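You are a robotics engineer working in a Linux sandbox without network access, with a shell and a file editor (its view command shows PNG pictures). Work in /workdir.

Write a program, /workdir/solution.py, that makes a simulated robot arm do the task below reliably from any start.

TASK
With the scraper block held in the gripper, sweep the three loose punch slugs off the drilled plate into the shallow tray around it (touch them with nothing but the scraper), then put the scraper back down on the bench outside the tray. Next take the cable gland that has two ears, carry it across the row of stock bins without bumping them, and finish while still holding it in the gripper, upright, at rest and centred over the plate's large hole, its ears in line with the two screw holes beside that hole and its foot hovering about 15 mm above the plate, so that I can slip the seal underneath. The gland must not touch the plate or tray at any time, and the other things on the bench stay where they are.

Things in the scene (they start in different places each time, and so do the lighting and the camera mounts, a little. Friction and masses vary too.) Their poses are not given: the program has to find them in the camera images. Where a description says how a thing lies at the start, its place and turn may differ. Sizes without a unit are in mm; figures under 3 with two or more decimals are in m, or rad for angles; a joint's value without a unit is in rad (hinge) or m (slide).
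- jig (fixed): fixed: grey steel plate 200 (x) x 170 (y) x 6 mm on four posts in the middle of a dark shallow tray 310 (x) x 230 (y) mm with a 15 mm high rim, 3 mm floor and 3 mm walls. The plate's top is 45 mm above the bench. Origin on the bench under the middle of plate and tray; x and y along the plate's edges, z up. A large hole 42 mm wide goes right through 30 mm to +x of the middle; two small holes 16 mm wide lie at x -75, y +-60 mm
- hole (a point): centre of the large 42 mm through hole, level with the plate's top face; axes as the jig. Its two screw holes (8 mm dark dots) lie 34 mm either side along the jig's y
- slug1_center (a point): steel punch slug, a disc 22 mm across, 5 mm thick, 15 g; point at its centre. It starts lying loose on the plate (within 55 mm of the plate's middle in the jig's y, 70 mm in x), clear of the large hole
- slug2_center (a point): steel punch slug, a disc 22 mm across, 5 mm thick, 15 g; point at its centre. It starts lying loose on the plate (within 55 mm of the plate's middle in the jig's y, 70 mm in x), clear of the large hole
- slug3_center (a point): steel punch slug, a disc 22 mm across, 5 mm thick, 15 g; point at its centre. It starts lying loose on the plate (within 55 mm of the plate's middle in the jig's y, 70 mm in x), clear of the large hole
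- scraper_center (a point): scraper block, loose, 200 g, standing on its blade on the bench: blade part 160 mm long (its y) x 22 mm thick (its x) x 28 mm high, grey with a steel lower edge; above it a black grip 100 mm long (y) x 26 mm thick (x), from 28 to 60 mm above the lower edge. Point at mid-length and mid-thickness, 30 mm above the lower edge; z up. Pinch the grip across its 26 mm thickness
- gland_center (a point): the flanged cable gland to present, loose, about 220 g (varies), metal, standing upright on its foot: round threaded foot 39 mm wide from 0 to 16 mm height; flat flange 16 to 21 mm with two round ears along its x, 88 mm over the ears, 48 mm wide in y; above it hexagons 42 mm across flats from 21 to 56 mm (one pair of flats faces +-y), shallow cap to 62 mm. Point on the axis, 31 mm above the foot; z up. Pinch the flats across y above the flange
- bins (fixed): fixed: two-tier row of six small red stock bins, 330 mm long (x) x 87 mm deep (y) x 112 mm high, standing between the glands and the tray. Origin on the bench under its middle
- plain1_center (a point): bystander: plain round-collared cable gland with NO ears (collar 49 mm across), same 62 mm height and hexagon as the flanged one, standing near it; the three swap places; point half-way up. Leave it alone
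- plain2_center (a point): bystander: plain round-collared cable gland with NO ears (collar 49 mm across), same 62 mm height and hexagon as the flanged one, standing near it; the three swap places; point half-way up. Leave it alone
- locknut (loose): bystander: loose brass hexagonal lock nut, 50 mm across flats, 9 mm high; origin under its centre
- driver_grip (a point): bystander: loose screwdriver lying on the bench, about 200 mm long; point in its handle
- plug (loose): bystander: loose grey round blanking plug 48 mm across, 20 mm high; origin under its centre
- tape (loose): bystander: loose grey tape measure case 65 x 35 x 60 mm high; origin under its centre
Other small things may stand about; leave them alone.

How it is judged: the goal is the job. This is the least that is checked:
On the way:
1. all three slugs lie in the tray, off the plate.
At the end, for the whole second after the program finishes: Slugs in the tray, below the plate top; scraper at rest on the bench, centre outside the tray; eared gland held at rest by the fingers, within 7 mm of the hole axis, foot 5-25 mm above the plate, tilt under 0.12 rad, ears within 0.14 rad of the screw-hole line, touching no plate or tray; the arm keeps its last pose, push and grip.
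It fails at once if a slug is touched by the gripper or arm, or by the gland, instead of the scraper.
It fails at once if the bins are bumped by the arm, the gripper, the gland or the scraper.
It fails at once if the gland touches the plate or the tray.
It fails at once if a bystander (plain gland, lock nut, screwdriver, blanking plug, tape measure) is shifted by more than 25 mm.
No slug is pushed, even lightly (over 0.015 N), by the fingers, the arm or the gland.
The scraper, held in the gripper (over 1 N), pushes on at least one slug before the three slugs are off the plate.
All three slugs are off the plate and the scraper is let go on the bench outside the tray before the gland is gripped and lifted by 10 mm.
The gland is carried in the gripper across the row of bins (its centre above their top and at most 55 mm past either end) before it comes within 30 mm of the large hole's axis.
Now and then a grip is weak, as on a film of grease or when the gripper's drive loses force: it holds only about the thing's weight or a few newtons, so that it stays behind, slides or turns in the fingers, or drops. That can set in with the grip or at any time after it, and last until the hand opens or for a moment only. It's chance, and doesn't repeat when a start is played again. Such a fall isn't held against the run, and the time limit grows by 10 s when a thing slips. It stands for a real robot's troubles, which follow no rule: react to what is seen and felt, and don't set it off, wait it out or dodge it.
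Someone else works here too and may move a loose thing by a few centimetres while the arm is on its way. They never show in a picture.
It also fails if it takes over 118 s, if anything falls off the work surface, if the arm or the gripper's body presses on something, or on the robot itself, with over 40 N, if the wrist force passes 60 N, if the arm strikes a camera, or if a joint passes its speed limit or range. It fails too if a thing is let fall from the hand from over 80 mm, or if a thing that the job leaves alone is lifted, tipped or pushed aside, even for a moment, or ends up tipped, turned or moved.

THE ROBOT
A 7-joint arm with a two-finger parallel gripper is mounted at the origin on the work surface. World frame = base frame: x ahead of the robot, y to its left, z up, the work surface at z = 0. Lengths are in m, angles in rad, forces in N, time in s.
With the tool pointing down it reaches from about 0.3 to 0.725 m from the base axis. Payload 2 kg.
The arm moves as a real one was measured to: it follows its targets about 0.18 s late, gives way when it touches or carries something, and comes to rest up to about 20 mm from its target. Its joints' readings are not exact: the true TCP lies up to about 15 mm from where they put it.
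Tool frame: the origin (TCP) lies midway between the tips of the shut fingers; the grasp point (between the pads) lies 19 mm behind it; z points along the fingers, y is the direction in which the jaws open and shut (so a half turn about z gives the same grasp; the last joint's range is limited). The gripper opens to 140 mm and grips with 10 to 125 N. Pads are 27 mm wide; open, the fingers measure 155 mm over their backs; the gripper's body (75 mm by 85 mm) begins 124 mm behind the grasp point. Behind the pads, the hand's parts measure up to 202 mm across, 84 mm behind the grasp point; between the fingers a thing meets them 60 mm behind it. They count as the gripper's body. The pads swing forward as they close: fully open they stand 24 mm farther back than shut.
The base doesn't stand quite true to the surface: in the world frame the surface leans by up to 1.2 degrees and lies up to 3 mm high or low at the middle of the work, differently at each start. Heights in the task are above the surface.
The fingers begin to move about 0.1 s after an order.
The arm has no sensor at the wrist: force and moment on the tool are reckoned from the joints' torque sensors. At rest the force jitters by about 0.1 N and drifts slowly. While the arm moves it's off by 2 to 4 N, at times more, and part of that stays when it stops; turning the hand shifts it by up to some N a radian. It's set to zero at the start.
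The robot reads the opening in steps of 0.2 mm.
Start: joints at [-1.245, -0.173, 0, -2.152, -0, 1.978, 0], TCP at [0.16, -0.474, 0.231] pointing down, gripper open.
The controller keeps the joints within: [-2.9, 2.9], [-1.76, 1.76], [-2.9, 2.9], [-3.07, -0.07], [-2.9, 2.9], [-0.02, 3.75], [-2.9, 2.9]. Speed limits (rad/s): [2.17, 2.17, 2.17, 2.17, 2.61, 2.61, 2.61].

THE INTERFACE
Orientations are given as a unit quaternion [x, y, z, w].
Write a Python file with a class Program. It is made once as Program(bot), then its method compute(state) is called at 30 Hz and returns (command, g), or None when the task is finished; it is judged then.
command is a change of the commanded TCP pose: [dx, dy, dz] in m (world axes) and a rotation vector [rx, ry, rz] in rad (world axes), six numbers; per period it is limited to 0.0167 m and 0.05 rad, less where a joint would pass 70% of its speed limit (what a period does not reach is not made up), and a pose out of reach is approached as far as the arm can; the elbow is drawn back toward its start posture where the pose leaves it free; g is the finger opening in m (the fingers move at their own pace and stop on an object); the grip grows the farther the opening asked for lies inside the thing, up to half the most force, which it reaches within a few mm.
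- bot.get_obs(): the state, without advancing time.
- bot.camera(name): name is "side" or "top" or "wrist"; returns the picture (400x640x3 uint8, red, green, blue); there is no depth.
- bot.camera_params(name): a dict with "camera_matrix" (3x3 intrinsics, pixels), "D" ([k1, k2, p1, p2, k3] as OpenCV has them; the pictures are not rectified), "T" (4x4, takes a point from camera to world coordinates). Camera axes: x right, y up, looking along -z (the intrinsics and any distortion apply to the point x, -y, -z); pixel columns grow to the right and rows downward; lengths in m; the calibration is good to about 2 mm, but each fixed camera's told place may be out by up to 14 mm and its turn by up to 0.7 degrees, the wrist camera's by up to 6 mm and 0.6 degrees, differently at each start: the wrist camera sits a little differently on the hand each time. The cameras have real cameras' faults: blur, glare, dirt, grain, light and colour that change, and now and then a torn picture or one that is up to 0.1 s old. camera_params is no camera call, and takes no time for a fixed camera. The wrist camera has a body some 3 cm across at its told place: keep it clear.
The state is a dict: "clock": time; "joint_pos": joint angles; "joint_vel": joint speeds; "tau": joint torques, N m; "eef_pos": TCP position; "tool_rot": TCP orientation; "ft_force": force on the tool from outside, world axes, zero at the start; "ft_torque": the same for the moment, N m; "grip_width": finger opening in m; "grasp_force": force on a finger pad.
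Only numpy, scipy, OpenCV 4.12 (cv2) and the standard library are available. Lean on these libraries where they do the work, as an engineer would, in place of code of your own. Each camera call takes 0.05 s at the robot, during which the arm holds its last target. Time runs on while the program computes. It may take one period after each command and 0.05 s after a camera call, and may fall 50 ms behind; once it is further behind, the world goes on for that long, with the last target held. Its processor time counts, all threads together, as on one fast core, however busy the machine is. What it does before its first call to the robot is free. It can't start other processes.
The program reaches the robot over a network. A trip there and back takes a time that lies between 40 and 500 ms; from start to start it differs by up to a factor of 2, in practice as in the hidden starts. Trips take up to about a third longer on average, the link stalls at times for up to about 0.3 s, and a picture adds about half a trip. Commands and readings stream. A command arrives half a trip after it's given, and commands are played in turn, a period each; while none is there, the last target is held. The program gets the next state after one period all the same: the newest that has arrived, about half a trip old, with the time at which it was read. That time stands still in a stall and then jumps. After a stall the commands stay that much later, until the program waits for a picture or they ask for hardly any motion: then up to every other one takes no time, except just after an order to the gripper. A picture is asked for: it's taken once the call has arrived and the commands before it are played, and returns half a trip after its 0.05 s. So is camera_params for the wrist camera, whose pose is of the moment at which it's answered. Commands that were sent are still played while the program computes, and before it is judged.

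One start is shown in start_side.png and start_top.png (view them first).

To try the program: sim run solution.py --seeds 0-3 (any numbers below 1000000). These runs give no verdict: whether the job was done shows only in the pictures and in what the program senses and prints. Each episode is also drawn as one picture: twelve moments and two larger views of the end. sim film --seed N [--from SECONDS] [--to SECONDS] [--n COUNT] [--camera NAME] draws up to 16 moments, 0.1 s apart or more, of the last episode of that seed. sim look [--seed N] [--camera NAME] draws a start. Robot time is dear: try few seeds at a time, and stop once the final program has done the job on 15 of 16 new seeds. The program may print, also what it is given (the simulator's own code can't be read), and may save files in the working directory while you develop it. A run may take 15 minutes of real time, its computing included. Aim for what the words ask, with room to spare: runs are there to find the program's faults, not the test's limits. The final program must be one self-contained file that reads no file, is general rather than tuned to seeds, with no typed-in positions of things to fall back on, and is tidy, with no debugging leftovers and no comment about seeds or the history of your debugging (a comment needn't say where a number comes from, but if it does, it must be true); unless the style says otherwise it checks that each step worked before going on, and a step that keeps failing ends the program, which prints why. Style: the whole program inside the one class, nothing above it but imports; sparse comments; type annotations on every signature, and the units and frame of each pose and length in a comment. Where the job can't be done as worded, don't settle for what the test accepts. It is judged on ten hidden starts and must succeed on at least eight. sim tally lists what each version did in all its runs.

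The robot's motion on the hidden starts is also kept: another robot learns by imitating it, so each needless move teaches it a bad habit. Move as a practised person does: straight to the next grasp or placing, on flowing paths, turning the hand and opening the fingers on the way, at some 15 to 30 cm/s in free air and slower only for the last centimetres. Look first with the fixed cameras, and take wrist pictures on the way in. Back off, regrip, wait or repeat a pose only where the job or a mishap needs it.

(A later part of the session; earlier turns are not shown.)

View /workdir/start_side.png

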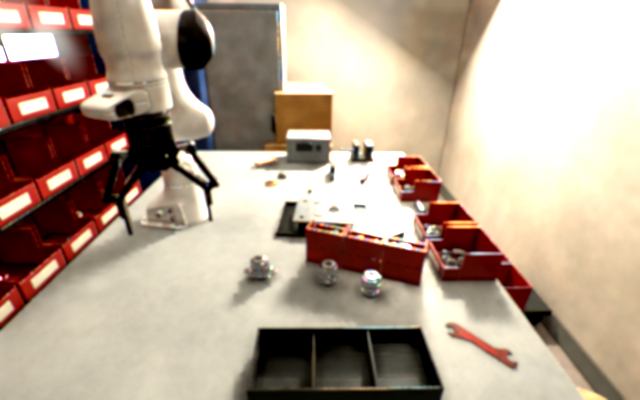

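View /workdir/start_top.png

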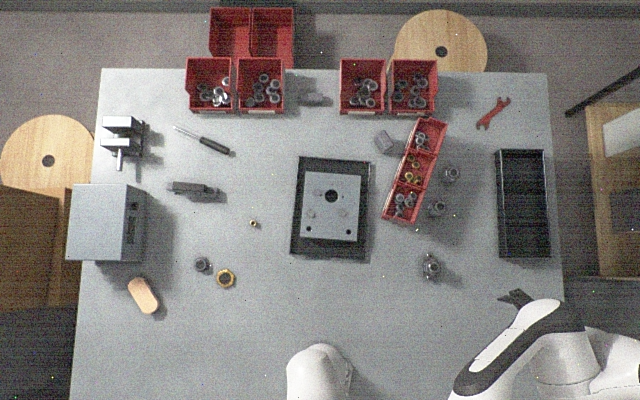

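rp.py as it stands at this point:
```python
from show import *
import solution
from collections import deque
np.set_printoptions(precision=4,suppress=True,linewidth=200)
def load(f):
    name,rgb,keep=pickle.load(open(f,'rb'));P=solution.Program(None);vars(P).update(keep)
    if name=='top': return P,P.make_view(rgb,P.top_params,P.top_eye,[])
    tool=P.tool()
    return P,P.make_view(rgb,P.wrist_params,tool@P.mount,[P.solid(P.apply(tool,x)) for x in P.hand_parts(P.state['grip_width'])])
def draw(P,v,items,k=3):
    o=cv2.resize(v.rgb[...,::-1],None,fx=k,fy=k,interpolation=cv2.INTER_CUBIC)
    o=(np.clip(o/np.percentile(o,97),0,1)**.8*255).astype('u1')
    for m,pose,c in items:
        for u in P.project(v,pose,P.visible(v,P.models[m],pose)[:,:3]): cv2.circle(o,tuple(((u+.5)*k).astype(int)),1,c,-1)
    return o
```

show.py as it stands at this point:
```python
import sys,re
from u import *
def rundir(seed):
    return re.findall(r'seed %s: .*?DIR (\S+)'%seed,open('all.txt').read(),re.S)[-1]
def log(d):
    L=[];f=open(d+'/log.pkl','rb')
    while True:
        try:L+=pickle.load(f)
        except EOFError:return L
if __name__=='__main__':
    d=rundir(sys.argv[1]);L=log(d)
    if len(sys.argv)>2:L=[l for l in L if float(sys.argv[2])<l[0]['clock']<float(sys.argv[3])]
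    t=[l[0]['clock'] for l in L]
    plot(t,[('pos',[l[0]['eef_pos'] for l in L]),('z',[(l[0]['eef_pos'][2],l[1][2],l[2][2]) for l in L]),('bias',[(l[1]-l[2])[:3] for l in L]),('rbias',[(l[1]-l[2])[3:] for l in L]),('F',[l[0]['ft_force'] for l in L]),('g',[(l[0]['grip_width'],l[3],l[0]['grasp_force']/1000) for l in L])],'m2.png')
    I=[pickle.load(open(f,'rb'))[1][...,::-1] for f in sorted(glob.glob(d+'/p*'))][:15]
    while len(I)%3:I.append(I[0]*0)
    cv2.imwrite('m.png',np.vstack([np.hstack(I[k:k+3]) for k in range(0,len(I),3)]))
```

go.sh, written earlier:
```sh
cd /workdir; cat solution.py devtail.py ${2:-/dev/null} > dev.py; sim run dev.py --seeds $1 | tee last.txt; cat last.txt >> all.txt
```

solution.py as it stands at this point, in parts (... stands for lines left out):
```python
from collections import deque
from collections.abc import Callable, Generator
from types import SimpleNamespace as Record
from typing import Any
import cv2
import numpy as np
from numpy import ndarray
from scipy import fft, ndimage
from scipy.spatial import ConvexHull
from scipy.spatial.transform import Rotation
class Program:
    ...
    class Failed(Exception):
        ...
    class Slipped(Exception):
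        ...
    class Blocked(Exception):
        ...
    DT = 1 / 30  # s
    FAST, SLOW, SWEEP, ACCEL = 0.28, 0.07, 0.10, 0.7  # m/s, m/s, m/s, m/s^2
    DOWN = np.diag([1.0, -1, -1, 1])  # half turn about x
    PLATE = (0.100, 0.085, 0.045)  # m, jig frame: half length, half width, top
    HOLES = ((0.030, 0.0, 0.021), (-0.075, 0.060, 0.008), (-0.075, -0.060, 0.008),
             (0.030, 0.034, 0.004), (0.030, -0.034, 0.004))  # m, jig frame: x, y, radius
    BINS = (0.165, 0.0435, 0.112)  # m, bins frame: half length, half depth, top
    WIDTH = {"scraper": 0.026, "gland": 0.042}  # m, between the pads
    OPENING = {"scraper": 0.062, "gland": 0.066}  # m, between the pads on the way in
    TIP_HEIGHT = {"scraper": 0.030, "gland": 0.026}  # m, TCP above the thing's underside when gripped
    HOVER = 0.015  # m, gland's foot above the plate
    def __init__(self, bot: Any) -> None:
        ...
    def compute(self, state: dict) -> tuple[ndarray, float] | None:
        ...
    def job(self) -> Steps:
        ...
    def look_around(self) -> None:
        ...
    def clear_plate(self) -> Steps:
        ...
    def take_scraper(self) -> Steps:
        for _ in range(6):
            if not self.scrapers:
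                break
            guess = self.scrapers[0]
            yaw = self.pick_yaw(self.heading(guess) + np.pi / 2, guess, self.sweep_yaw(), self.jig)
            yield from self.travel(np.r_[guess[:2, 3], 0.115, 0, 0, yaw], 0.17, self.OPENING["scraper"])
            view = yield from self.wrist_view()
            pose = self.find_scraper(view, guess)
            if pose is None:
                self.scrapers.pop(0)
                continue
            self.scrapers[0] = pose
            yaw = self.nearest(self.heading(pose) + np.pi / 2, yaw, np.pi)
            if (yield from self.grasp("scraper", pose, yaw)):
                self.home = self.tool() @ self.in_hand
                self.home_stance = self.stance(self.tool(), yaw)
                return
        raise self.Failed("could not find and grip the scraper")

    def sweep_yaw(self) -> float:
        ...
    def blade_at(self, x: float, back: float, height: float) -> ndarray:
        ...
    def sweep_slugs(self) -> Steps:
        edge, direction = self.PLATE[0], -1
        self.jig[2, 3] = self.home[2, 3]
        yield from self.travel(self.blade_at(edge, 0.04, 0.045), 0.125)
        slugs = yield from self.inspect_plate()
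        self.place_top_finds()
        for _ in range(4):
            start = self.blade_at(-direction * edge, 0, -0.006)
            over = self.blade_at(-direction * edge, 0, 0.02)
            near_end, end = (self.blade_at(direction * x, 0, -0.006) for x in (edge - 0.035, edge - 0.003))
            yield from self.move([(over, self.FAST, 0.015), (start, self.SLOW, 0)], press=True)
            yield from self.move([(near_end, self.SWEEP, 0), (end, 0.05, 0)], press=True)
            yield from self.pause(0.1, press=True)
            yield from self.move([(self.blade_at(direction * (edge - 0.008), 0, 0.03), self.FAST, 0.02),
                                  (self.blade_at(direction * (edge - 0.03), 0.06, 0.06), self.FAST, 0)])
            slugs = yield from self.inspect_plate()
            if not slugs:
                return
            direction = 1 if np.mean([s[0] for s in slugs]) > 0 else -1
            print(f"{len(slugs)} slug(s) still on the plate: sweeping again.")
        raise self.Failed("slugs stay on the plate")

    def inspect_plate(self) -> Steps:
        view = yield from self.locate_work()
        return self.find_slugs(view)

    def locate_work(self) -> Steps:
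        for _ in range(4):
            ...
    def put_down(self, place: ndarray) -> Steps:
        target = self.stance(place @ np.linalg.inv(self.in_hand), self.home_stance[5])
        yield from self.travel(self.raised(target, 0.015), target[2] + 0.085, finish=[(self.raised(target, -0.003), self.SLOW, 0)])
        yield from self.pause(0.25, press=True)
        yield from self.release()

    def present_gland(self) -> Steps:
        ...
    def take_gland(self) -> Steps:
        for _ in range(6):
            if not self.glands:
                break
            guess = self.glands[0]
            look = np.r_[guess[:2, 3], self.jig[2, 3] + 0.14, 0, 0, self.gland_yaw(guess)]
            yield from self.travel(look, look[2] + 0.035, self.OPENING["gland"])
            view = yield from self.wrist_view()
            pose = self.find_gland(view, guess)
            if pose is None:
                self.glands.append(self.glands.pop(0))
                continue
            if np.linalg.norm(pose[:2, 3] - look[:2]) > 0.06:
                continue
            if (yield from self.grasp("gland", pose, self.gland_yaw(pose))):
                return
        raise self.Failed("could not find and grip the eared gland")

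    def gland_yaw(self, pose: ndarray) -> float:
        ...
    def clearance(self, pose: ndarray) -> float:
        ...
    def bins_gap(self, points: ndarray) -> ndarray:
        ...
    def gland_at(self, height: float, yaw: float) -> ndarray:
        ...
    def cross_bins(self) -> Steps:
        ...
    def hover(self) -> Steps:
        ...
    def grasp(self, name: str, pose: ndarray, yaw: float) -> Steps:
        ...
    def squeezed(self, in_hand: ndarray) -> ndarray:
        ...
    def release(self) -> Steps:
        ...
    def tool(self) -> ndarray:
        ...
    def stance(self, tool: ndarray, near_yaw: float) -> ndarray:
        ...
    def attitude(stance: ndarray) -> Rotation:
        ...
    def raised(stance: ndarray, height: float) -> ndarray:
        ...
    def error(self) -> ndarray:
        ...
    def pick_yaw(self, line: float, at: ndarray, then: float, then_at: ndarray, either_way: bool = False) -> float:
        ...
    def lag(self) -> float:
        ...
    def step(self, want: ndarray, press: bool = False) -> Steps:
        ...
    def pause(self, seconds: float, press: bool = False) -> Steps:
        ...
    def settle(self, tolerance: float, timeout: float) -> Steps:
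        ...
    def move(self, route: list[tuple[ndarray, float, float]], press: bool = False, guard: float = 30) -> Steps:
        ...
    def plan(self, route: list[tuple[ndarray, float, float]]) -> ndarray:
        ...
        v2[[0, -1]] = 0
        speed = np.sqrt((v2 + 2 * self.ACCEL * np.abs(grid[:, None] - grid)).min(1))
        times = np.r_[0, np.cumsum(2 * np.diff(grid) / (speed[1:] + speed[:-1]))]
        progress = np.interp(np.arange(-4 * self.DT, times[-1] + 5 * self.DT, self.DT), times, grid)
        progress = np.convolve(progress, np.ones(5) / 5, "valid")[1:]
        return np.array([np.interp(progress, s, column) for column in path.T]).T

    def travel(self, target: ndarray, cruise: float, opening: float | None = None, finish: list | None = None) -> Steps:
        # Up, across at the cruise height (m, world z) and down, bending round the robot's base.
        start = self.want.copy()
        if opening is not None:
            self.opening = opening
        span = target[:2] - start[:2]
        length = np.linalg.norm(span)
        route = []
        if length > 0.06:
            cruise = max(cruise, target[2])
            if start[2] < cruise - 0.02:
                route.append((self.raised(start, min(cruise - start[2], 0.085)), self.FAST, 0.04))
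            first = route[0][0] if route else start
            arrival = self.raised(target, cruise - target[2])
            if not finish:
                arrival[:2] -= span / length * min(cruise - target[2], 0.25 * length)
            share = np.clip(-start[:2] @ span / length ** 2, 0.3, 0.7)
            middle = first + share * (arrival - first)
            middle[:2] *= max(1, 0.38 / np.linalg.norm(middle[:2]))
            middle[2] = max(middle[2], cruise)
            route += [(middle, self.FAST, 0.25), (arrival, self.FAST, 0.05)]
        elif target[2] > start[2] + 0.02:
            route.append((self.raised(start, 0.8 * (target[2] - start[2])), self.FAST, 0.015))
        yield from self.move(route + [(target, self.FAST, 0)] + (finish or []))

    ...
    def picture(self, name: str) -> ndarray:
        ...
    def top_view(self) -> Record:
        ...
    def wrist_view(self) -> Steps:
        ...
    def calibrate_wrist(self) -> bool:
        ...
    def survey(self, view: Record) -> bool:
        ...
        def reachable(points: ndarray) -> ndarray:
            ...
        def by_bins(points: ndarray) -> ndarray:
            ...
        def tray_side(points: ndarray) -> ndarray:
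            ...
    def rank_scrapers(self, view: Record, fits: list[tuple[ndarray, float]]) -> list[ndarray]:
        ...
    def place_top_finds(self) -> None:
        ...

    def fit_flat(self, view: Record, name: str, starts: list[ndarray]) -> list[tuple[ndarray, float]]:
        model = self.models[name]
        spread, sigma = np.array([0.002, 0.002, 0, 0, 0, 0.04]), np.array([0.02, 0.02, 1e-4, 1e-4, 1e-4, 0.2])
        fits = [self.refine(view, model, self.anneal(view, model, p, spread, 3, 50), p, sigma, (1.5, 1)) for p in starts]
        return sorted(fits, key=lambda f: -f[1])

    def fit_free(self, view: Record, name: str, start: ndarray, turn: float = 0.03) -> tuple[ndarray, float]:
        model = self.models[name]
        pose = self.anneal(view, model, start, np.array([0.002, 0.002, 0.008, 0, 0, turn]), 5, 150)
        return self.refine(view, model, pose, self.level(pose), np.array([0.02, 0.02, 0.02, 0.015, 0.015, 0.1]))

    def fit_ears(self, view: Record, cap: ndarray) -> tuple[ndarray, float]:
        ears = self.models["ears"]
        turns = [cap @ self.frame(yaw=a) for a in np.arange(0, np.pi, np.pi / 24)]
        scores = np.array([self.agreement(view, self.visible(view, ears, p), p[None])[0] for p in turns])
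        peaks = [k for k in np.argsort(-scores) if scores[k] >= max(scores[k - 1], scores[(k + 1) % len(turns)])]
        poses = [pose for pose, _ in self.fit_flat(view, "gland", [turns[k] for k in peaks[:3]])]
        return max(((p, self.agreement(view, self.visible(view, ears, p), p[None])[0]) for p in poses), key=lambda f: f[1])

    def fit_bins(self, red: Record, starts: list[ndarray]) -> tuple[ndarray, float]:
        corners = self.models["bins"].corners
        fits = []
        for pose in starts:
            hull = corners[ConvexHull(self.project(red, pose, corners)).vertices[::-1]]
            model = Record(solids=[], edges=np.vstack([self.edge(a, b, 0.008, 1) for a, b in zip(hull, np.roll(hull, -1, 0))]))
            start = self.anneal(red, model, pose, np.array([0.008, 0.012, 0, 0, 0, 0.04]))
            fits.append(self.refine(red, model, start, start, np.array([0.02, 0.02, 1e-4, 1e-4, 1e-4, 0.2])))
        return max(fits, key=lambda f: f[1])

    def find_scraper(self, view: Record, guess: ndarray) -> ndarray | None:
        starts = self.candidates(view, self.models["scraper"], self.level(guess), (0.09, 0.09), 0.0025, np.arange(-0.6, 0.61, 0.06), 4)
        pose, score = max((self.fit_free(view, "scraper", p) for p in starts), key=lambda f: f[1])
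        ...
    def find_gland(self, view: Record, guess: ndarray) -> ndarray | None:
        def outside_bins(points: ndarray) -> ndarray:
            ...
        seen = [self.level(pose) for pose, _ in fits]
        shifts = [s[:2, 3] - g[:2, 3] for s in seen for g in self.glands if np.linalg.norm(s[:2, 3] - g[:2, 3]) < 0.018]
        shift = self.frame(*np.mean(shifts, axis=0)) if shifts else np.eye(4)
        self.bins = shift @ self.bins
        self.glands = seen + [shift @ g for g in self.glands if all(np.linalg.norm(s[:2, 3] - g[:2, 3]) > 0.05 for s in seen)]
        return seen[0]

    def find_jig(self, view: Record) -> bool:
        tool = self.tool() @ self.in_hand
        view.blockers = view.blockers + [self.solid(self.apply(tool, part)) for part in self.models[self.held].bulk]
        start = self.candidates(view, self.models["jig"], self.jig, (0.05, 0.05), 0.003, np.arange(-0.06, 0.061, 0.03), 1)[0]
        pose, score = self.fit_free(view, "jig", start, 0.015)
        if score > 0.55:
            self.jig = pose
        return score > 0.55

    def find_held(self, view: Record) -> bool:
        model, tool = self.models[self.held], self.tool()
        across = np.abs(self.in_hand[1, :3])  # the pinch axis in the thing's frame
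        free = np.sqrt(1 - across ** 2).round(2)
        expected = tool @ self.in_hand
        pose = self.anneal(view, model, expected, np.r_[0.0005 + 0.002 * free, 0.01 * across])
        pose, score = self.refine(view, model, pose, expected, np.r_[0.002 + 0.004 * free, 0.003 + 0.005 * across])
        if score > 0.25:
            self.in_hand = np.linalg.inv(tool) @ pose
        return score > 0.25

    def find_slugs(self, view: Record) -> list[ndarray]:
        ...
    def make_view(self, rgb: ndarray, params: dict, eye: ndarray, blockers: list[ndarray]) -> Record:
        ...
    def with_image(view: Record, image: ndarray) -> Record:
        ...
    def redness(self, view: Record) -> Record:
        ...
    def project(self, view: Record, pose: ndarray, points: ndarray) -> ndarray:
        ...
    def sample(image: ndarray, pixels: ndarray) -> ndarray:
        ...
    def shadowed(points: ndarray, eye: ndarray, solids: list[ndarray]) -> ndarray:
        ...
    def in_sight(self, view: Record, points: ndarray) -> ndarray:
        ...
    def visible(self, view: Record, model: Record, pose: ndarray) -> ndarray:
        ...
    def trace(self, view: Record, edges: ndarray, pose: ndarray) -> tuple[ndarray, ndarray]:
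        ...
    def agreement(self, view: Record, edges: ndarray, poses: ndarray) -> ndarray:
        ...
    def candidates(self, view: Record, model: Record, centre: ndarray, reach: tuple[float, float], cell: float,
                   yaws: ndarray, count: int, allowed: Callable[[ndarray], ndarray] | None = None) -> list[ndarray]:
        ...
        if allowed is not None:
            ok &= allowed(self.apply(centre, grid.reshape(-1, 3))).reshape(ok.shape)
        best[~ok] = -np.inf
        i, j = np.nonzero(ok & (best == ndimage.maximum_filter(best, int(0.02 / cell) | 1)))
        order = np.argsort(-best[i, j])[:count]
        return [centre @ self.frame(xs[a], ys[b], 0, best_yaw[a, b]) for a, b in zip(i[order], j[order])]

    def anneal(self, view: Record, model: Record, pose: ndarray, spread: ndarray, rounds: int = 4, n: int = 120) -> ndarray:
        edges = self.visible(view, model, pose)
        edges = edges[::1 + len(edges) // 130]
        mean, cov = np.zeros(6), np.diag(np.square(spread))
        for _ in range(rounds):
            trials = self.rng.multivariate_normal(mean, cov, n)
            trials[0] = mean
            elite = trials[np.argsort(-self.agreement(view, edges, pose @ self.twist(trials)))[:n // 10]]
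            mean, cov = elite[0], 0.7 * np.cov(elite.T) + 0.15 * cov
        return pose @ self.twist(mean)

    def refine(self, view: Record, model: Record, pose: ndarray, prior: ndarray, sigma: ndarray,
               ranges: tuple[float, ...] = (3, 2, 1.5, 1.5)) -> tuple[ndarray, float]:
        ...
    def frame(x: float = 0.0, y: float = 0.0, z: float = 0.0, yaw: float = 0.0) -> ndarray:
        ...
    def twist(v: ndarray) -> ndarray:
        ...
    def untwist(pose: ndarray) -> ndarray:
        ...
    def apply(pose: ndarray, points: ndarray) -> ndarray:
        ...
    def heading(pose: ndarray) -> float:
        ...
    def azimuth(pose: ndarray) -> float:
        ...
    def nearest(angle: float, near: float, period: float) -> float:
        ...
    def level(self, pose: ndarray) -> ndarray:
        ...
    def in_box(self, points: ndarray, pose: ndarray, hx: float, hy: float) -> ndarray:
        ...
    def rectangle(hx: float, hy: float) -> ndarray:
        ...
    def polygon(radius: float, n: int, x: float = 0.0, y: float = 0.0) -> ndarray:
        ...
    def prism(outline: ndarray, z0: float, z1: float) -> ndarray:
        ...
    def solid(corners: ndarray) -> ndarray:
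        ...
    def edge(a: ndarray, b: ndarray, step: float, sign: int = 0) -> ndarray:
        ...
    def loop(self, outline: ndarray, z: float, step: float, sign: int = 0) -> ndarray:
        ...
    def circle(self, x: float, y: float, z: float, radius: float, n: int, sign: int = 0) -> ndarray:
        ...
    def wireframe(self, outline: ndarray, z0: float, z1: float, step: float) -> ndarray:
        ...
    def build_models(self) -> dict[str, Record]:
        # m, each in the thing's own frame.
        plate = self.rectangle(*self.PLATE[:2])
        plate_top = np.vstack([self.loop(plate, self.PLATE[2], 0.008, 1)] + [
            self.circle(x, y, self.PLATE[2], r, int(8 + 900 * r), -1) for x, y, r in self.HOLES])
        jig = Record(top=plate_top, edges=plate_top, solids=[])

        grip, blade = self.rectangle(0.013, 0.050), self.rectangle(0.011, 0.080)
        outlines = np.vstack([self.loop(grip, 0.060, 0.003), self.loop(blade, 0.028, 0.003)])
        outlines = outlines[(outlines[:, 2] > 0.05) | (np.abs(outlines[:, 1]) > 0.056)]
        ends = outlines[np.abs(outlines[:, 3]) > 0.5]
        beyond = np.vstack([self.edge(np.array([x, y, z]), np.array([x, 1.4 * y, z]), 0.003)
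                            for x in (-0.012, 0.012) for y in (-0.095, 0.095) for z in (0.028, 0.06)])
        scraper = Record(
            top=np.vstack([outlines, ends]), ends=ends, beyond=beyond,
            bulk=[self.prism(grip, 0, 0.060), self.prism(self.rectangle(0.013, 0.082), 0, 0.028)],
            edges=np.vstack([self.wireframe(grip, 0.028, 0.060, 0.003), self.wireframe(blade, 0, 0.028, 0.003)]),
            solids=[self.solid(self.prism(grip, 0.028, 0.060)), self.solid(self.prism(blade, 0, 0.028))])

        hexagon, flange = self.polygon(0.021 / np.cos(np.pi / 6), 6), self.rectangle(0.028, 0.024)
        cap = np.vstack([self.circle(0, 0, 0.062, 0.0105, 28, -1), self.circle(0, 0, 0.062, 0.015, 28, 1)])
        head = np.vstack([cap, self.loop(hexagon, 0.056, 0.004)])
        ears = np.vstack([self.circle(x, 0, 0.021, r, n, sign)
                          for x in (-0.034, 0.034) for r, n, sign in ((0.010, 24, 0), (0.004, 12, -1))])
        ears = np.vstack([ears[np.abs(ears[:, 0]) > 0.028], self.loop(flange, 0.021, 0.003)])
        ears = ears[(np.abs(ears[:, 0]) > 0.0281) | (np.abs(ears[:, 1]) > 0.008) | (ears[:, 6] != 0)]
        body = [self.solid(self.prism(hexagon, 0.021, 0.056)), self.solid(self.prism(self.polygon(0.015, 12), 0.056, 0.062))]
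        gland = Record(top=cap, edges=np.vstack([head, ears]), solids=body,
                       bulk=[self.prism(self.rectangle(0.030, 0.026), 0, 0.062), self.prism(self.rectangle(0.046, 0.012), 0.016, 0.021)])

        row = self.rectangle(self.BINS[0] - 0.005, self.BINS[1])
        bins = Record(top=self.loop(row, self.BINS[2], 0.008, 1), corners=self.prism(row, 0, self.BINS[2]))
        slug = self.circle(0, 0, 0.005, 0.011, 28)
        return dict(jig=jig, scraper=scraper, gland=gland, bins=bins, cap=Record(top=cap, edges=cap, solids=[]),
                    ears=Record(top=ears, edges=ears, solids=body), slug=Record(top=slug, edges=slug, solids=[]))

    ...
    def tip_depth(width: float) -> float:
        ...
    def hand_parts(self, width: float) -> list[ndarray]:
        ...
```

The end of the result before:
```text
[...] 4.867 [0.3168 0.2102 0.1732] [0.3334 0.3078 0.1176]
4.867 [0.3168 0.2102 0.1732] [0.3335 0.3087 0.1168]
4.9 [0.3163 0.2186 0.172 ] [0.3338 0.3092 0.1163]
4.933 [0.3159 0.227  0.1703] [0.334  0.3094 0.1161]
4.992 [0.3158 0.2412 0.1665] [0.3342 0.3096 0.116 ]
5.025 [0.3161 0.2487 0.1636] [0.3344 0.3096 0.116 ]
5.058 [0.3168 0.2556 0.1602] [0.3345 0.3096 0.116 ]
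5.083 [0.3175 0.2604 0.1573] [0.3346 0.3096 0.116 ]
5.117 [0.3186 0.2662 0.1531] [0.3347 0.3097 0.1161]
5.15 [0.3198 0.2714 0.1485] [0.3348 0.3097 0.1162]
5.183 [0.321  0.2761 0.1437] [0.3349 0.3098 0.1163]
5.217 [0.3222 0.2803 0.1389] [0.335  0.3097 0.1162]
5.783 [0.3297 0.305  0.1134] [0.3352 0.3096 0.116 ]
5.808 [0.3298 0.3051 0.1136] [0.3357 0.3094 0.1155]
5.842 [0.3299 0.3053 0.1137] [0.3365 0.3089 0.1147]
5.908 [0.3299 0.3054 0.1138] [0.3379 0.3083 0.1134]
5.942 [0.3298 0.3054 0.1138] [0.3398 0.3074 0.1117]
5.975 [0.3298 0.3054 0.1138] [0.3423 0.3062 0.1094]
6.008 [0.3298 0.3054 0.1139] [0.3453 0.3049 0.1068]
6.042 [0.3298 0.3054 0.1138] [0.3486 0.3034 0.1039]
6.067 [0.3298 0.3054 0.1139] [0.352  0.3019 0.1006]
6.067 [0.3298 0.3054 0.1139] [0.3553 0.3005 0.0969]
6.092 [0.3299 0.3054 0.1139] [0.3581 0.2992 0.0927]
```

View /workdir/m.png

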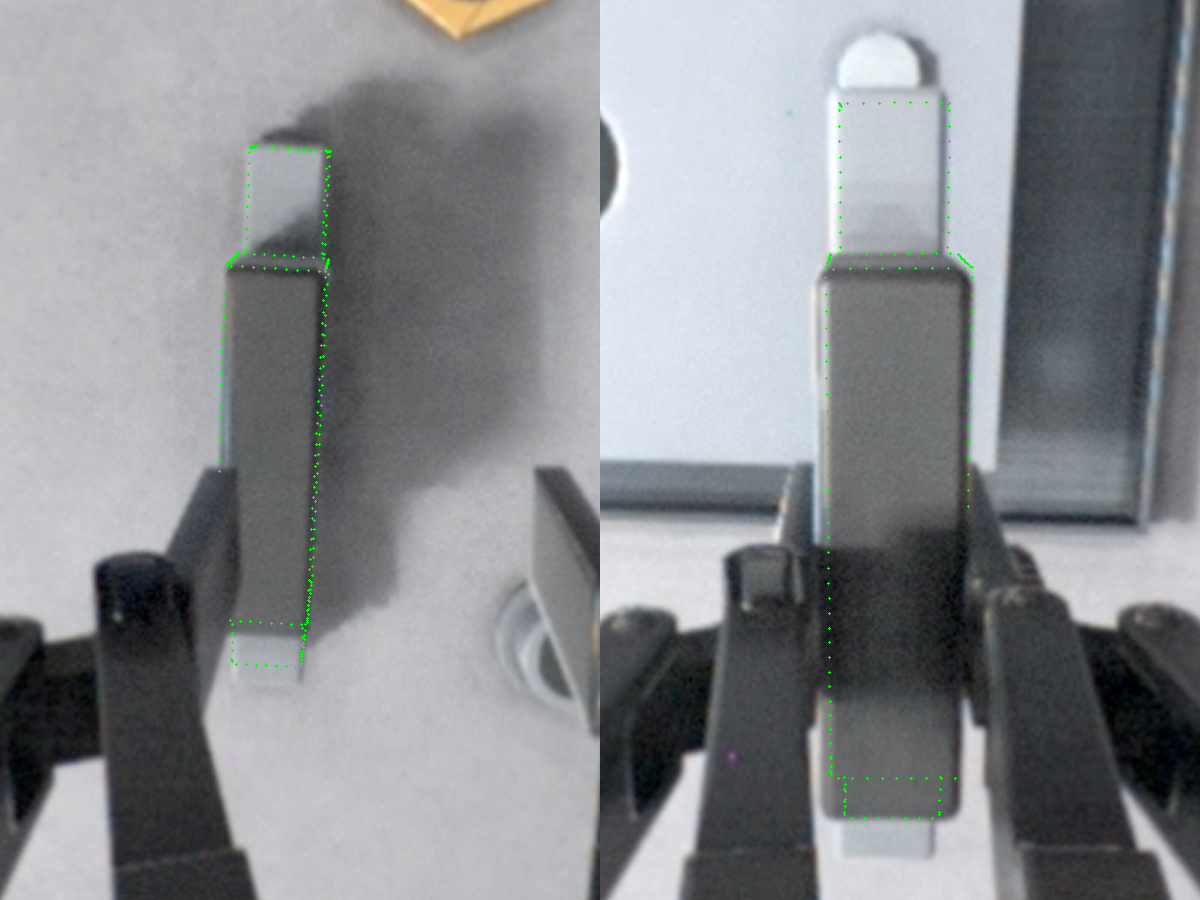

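```bash
cd /workdir; cat > ed.py <<'E'
import re
class Ed:
    def __init__(s): s.t=open('/workdir/solution.py').read()
    def rep(s,a,b):
        assert s.t.count(a)==1,(s.t.count(a),a); s.t=s.t.replace(a,b)
    def fn(s,name,new):
        m=re.search(r'(    @staticmethod\n)?    def %s\(.*?\n(?=\n    (def |@|# )|\Z)'%name,s.t,re.S); assert m,name
        s.t=s.t[:m.start()]+(new.strip('\n')+'\n' if new else '')+s.t[m.end()+(0 if new else 1):]
    def save(s): open('/workdir/solution.py','w').write(s.t)
E
python3 - <<'E'
from ed import Ed
e=Ed()
e.fn('fit_free','''
    def fit_free(self, view: Record, name: str, start: ndarray, turn: float = 0.03) -> tuple[ndarray, float]:
        model = self.models[name]
        pose = self.anneal(view, model, start, np.array([0.002, 0.002, 0, 0, 0, turn]), 5, 150, depth=0.01)
        if name == "scraper":
            pose = self.match_ends(view, pose)
        return self.refine(view, model, pose, self.level(pose), np.array([0.02, 0.02, 0.02, 0.012, 0.012, 0.1]))

    def match_ends(self, view: Record, pose: ndarray) -> ndarray:
        # Only the scraper's cross edges tell its distance and its place along its length.
        model = self.models["scraper"]
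        along, depth = (a.reshape(-1, 1) for a in np.meshgrid(np.arange(-0.016, 0.016, 0.0005), np.arange(-0.03, 0.03, 0.0015)))
        poses = pose @ self.twist(along * np.eye(6)[1] + depth * self.sight_line(view, model, pose))
        ends = self.visible(view, Record(edges=model.ends, solids=[]), pose)
        return poses[np.argmax(self.agreement(view, ends, poses))]

    @staticmethod
    def sight_line(view: Record, model: Record, pose: ndarray) -> ndarray:
        ray = (np.linalg.inv(pose) @ view.eye)[:3, 3] - model.edges[:, :3].mean(0)
        return np.r_[ray / np.linalg.norm(ray), 0, 0, 0]
''')
e.rep("spread: ndarray, rounds: int = 4, n: int = 120) -> ndarray:","spread: ndarray, rounds: int = 4, n: int = 120,\n               depth: float = 0.0) -> ndarray:")
e.rep("        mean, cov = np.zeros(6), np.diag(np.square(spread))","        ray = depth * self.sight_line(view, model, pose)\n        mean, cov = np.zeros(6), np.diag(np.square(spread)) + np.outer(ray, ray)")
e.rep("edges=np.vstack([self.wireframe(grip, 0.028, 0.060, 0.003), self.wireframe(blade, 0, 0.028, 0.003)]),",
"edges=np.vstack([outlines, ends, ends, sides]),")
e.rep("        beyond = np.vstack([self.edge(","        sides = np.vstack([self.loop(grip, 0.028, 0.006), self.loop(blade, 0, 0.006)])\n        sides = sides[np.abs(sides[:, 4]) > 0.5]\n        beyond = np.vstack([self.edge(")
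e.fn('wireframe','')
e.fn('find_jig','''
    def find_jig(self, view: Record) -> bool:
        held = self.tool() @ self.in_hand
        view.blockers = view.blockers + [self.solid(self.apply(held, part)) for part in self.models[self.held].bulk]
        for z in (0, 0.014, -0.014):
            guess = self.frame(z=z) @ self.jig
            start = self.candidates(view, self.models["jig"], guess, (0.05, 0.05), 0.003, np.arange(-0.06, 0.061, 0.03), 1)[0]
            pose, score = self.fit_free(view, "jig", start, 0.015)
            if score > 0.6:
                self.jig = pose
                return True
        return False
''')
e.rep("        pose, score = self.refine(view, model, pose, expected, np.r_[0.002 + 0.004 * free,","        if self.held == \"scraper\":\n            pose = self.match_ends(view, pose)\n        pose, score = self.refine(view, model, pose, expected, np.r_[0.002 + 0.008 * free,")
e.rep("""            start = self.blade_at(-direction * edge, 0, -0.006)
            over = self.blade_at(-direction * edge, 0, 0.02)
            near_end, end = (self.blade_at(direction * x, 0, -0.006) for x in (edge - 0.035, edge - 0.003))
            yield from self.move([(over, self.FAST, 0.015), (start, self.SLOW, 0)], press=True)
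            yield from self.move([(near_end, self.SWEEP, 0), (end, 0.05, 0)], press=True)
            yield from self.pause(0.1, press=True)
""","""            start = self.blade_at(-direction * edge, 0, 0)
            yield from self.land([(self.raised(start, 0.02), self.FAST, 0.015)], start)
            depth = self.want[2] - start[2]
            near_end, end = (self.blade_at(direction * x, 0, depth) for x in (edge - 0.035, edge - 0.003))
            yield from self.scrape([(near_end, self.SWEEP, 0), (end, 0.05, 0), (end, 0.05, 0)])
""")
e.rep("""    def inspect_plate(""","""    def land(self, route: list[tuple[ndarray, float, float]], contact: ndarray) -> Steps:
        # Lowers the held thing a little past the expected contact stance, and further until the contact is felt.
        rest = deque(maxlen=20)
        for want in self.plan(route + [(self.raised(contact, -0.005), self.SLOW, 0)]):
            yield from self.step(want, press=want[2] < contact[2] + 0.003)
            if self.state["eef_pos"][2] > contact[2] + 0.012 or not rest:
                rest.append(self.state["ft_force"])
                self.rest = np.median(rest, axis=0)
        wait = round(self.lag() / self.DT)
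        for k in range(wait + 70):
            if self.push()[2] > 3.5:
                return
            yield from self.step(self.raised(self.want, -0.0004 * (k > wait)), press=True)
        raise self.Failed(f"the {self.held} finds nothing to rest on")

    def scrape(self, route: list[tuple[ndarray, float, float]]) -> Steps:
        lift = 0.0  # m, keeps the blade pressed on with about 7 N
        for want in self.plan(route):
            push = self.push()
            if np.linalg.norm(push[:2]) > 18:
                print("The blade is stuck: lifting it.")
                self.want = self.want + self.error()
                return
            lift = np.clip(lift + 2.5e-5 * (push[2] - 7), -0.008, 0.008)
            yield from self.step(self.raised(want, lift), press=True)
        yield from self.pause(0.1, press=True)

    def push(self) -> ndarray:
        return np.median(self.forces, axis=0) - self.rest

    def inspect_plate(""")
e.rep("(end, 0.05, 0), (end, 0.05, 0)]","(end, 0.05, 0)]")
e.rep("""        yield from self.travel(self.raised(target, 0.015), target[2] + 0.085, finish=[(self.raised(target, -0.003), self.SLOW, 0)])
        yield from self.pause(0.25, press=True)
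""","""        yield from self.land(self.route(self.raised(target, 0.015), self.jig[2, 3] + self.TIP_HEIGHT[self.held] + 0.1, True), target)
""")
e.rep("    def travel(self, target: ndarray, cruise: float, opening: float | None = None, finish: list | None = None) -> Steps:","    def route(self, target: ndarray, cruise: float, straight_down: bool = False) -> list[tuple[ndarray, float, float]]:")
e.rep("        if opening is not None:\n            self.opening = opening\n","")
e.rep("if not finish:","if not straight_down:")
e.rep("        yield from self.move(route + [(target, self.FAST, 0)] + (finish or []))","        return route + [(target, self.FAST, 0)]")
e.rep("""            yield from self.travel(np.r_[guess[:2, 3], 0.115, 0, 0, yaw], 0.17, self.OPENING["scraper"])""","""            self.opening = self.OPENING["scraper"]
            yield from self.move(self.route(np.r_[guess[:2, 3], 0.115, 0, 0, yaw], 0.17))""")
e.rep("""            yield from self.travel(look, look[2] + 0.035, self.OPENING["gland"])""","""            self.opening = self.OPENING["gland"]
            yield from self.move(self.route(look, look[2] + 0.035))""")
e.rep("yield from self.travel(self.blade_at(edge, 0.04, 0.045), 0.125)","yield from self.move(self.route(self.blade_at(edge, 0.03, 0.05), self.home_stance[2] + 0.11))")
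e.rep("        self.jig[2, 3] = self.home[2, 3]\n","        self.jig[2, 3] = self.home[2, 3] / 2\n")
e.save()
E
python3 -c "
from rp import *
d=rundir(1)
P,v=load(d+'/p03.pkl')
for k in range(3):r=P.find_scraper(v,P.scrapers[0]);print(r[:3,3])
a=draw(P,v,[('scraper',r,(0,255,0))])[200:1100,600:1200]
for k in (4,5,6,7):
  P,v=load(d+'/p0%d.pkl'%k);print(P.find_held(v),P.untwist(P.DOWN@P.in_hand),P.find_jig(v),P.untwist(P.jig))
b=draw(P,v,[('scraper',P.tool()@P.in_hand,(0,255,0))])[200:1100,700:1300]
cv2.imwrite('m.png',np.hstack([a,b]))
"; bash go.sh 1; python3 show.py 1
```

View /workdir/m.png

View /workdir/m2.png

```text
[0.3565 0.2922 0.0025]
[0.3565 0.2922 0.0024]
[0.3565 0.2922 0.0025]
True [-0.0099  0.0002 -0.0129 -0.0052 -0.0047  1.5716] True [ 0.5958  0.0326  0.0054 -0.0045 -0.0018  0.2467]
True [-0.0089  0.0003 -0.014  -0.0131 -0.0119  1.5729] True [ 0.5946  0.0307  0.0034 -0.0052 -0.0025  0.2431]
True [-0.0094  0.0006 -0.0133 -0.0125 -0.0085  1.5754] True [ 0.5939  0.028   0.006  -0.0054 -0.      0.2413]
True [-0.0102  0.0013 -0.012  -0.0197 -0.0147  1.5763] True [ 0.592   0.0275  0.0021 -0.0044 -0.001   0.2376]
seed 1: ran (38.31 s, 0.45 s of it while the program computed)
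  peaks (forces smoothed over 0.04 s; joint_speed as a share of its limit): {'wrist_N': 6.48, 'joint_speed': 0.54}
  printed:
    DIR /workdir/d/run_1799218728_10873
    0.7 cal True [ 0.0041  0.0042 -0.004   0.0019 -0.0005  0.001 ]
    5.8 scraper (array([0.3565, 0.2922, 0.0026]), array([-0.0283,  0.0029, -0.0492]), array([0.5002])) trips [0.3  0.32 0.32]
    7.9 grasp scraper True err [ 0.0004  0.0038  0.0017 -0.      0.0103  0.0008] w 0.0239 F 63.3
    10.8 held True 0.6 [ 0.0001  0.0037  0.     -0.0033 -0.0004  0.0003]
    10.8 jig True 0.85 [ 0.0161 -0.0242  0.004  -0.004  -0.0032 -0.006 ]
    10.8 slugs [array([ 0.0515, -0.0503]), array([-0.0619, -0.0257])]
    17.9 held True 0.59 [ 0.0001 -0.0002 -0.0002 -0.0027 -0.0002  0.0009]
    17.9 jig True 0.89 [-0.0012 -0.0047  0.0015 -0.001   0.0023 -0.0019]
    17.9 slugs []
    26.2 gland (array([ 0.344 , -0.3643,  0.0088]), array([-0.0104, -0.0102, -0.0202]), array([0.5787]), 'room', [0.089, 0.083, 0.061])
    28.4 grasp gland True err [ 0.0023 -0.0039  0.0037 -0.0005  0.0105  0.0006] w 0.0394 F 63.2
    32.4 held True 0.53 [-0.0009  0.0001 -0.0005 -0.0018  0.0025  0.0011]
    32.4 jig True 0.9 [ 0.0034 -0.0018 -0.0003  0.0007 -0.0008 -0.0027]
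    32.4    FOOT [-0.0116  0.0007  0.0456  0.0235  0.0033  1.6026]
    34.2 held True 0.54 [-0.0002  0.      0.0001 -0.0017  0.0027  0.001 ]
    34.2 jig True 0.91 [-0.0027  0.0032 -0.003   0.0006  0.001   0.0037]
    34.2    FOOT [ 0.0047 -0.0061  0.0175 -0.0045  0.009   1.5731]
    36.9 held True 0.55 [ 0.0005 -0.0001 -0.0011 -0.0016  0.0009  0.001 ]
    36.9 jig True 0.91 [-0.0008  0.001   0.0002  0.0015  0.0008 -0.0015]
    36.9    FOOT [ 0.0011 -0.0013  0.0137 -0.0063  0.0046  1.5621]
    Done: the gland hovers over the large hole.
seed 1 drawn, picture: /workdir/pics/film_5_1.png
1 run
```

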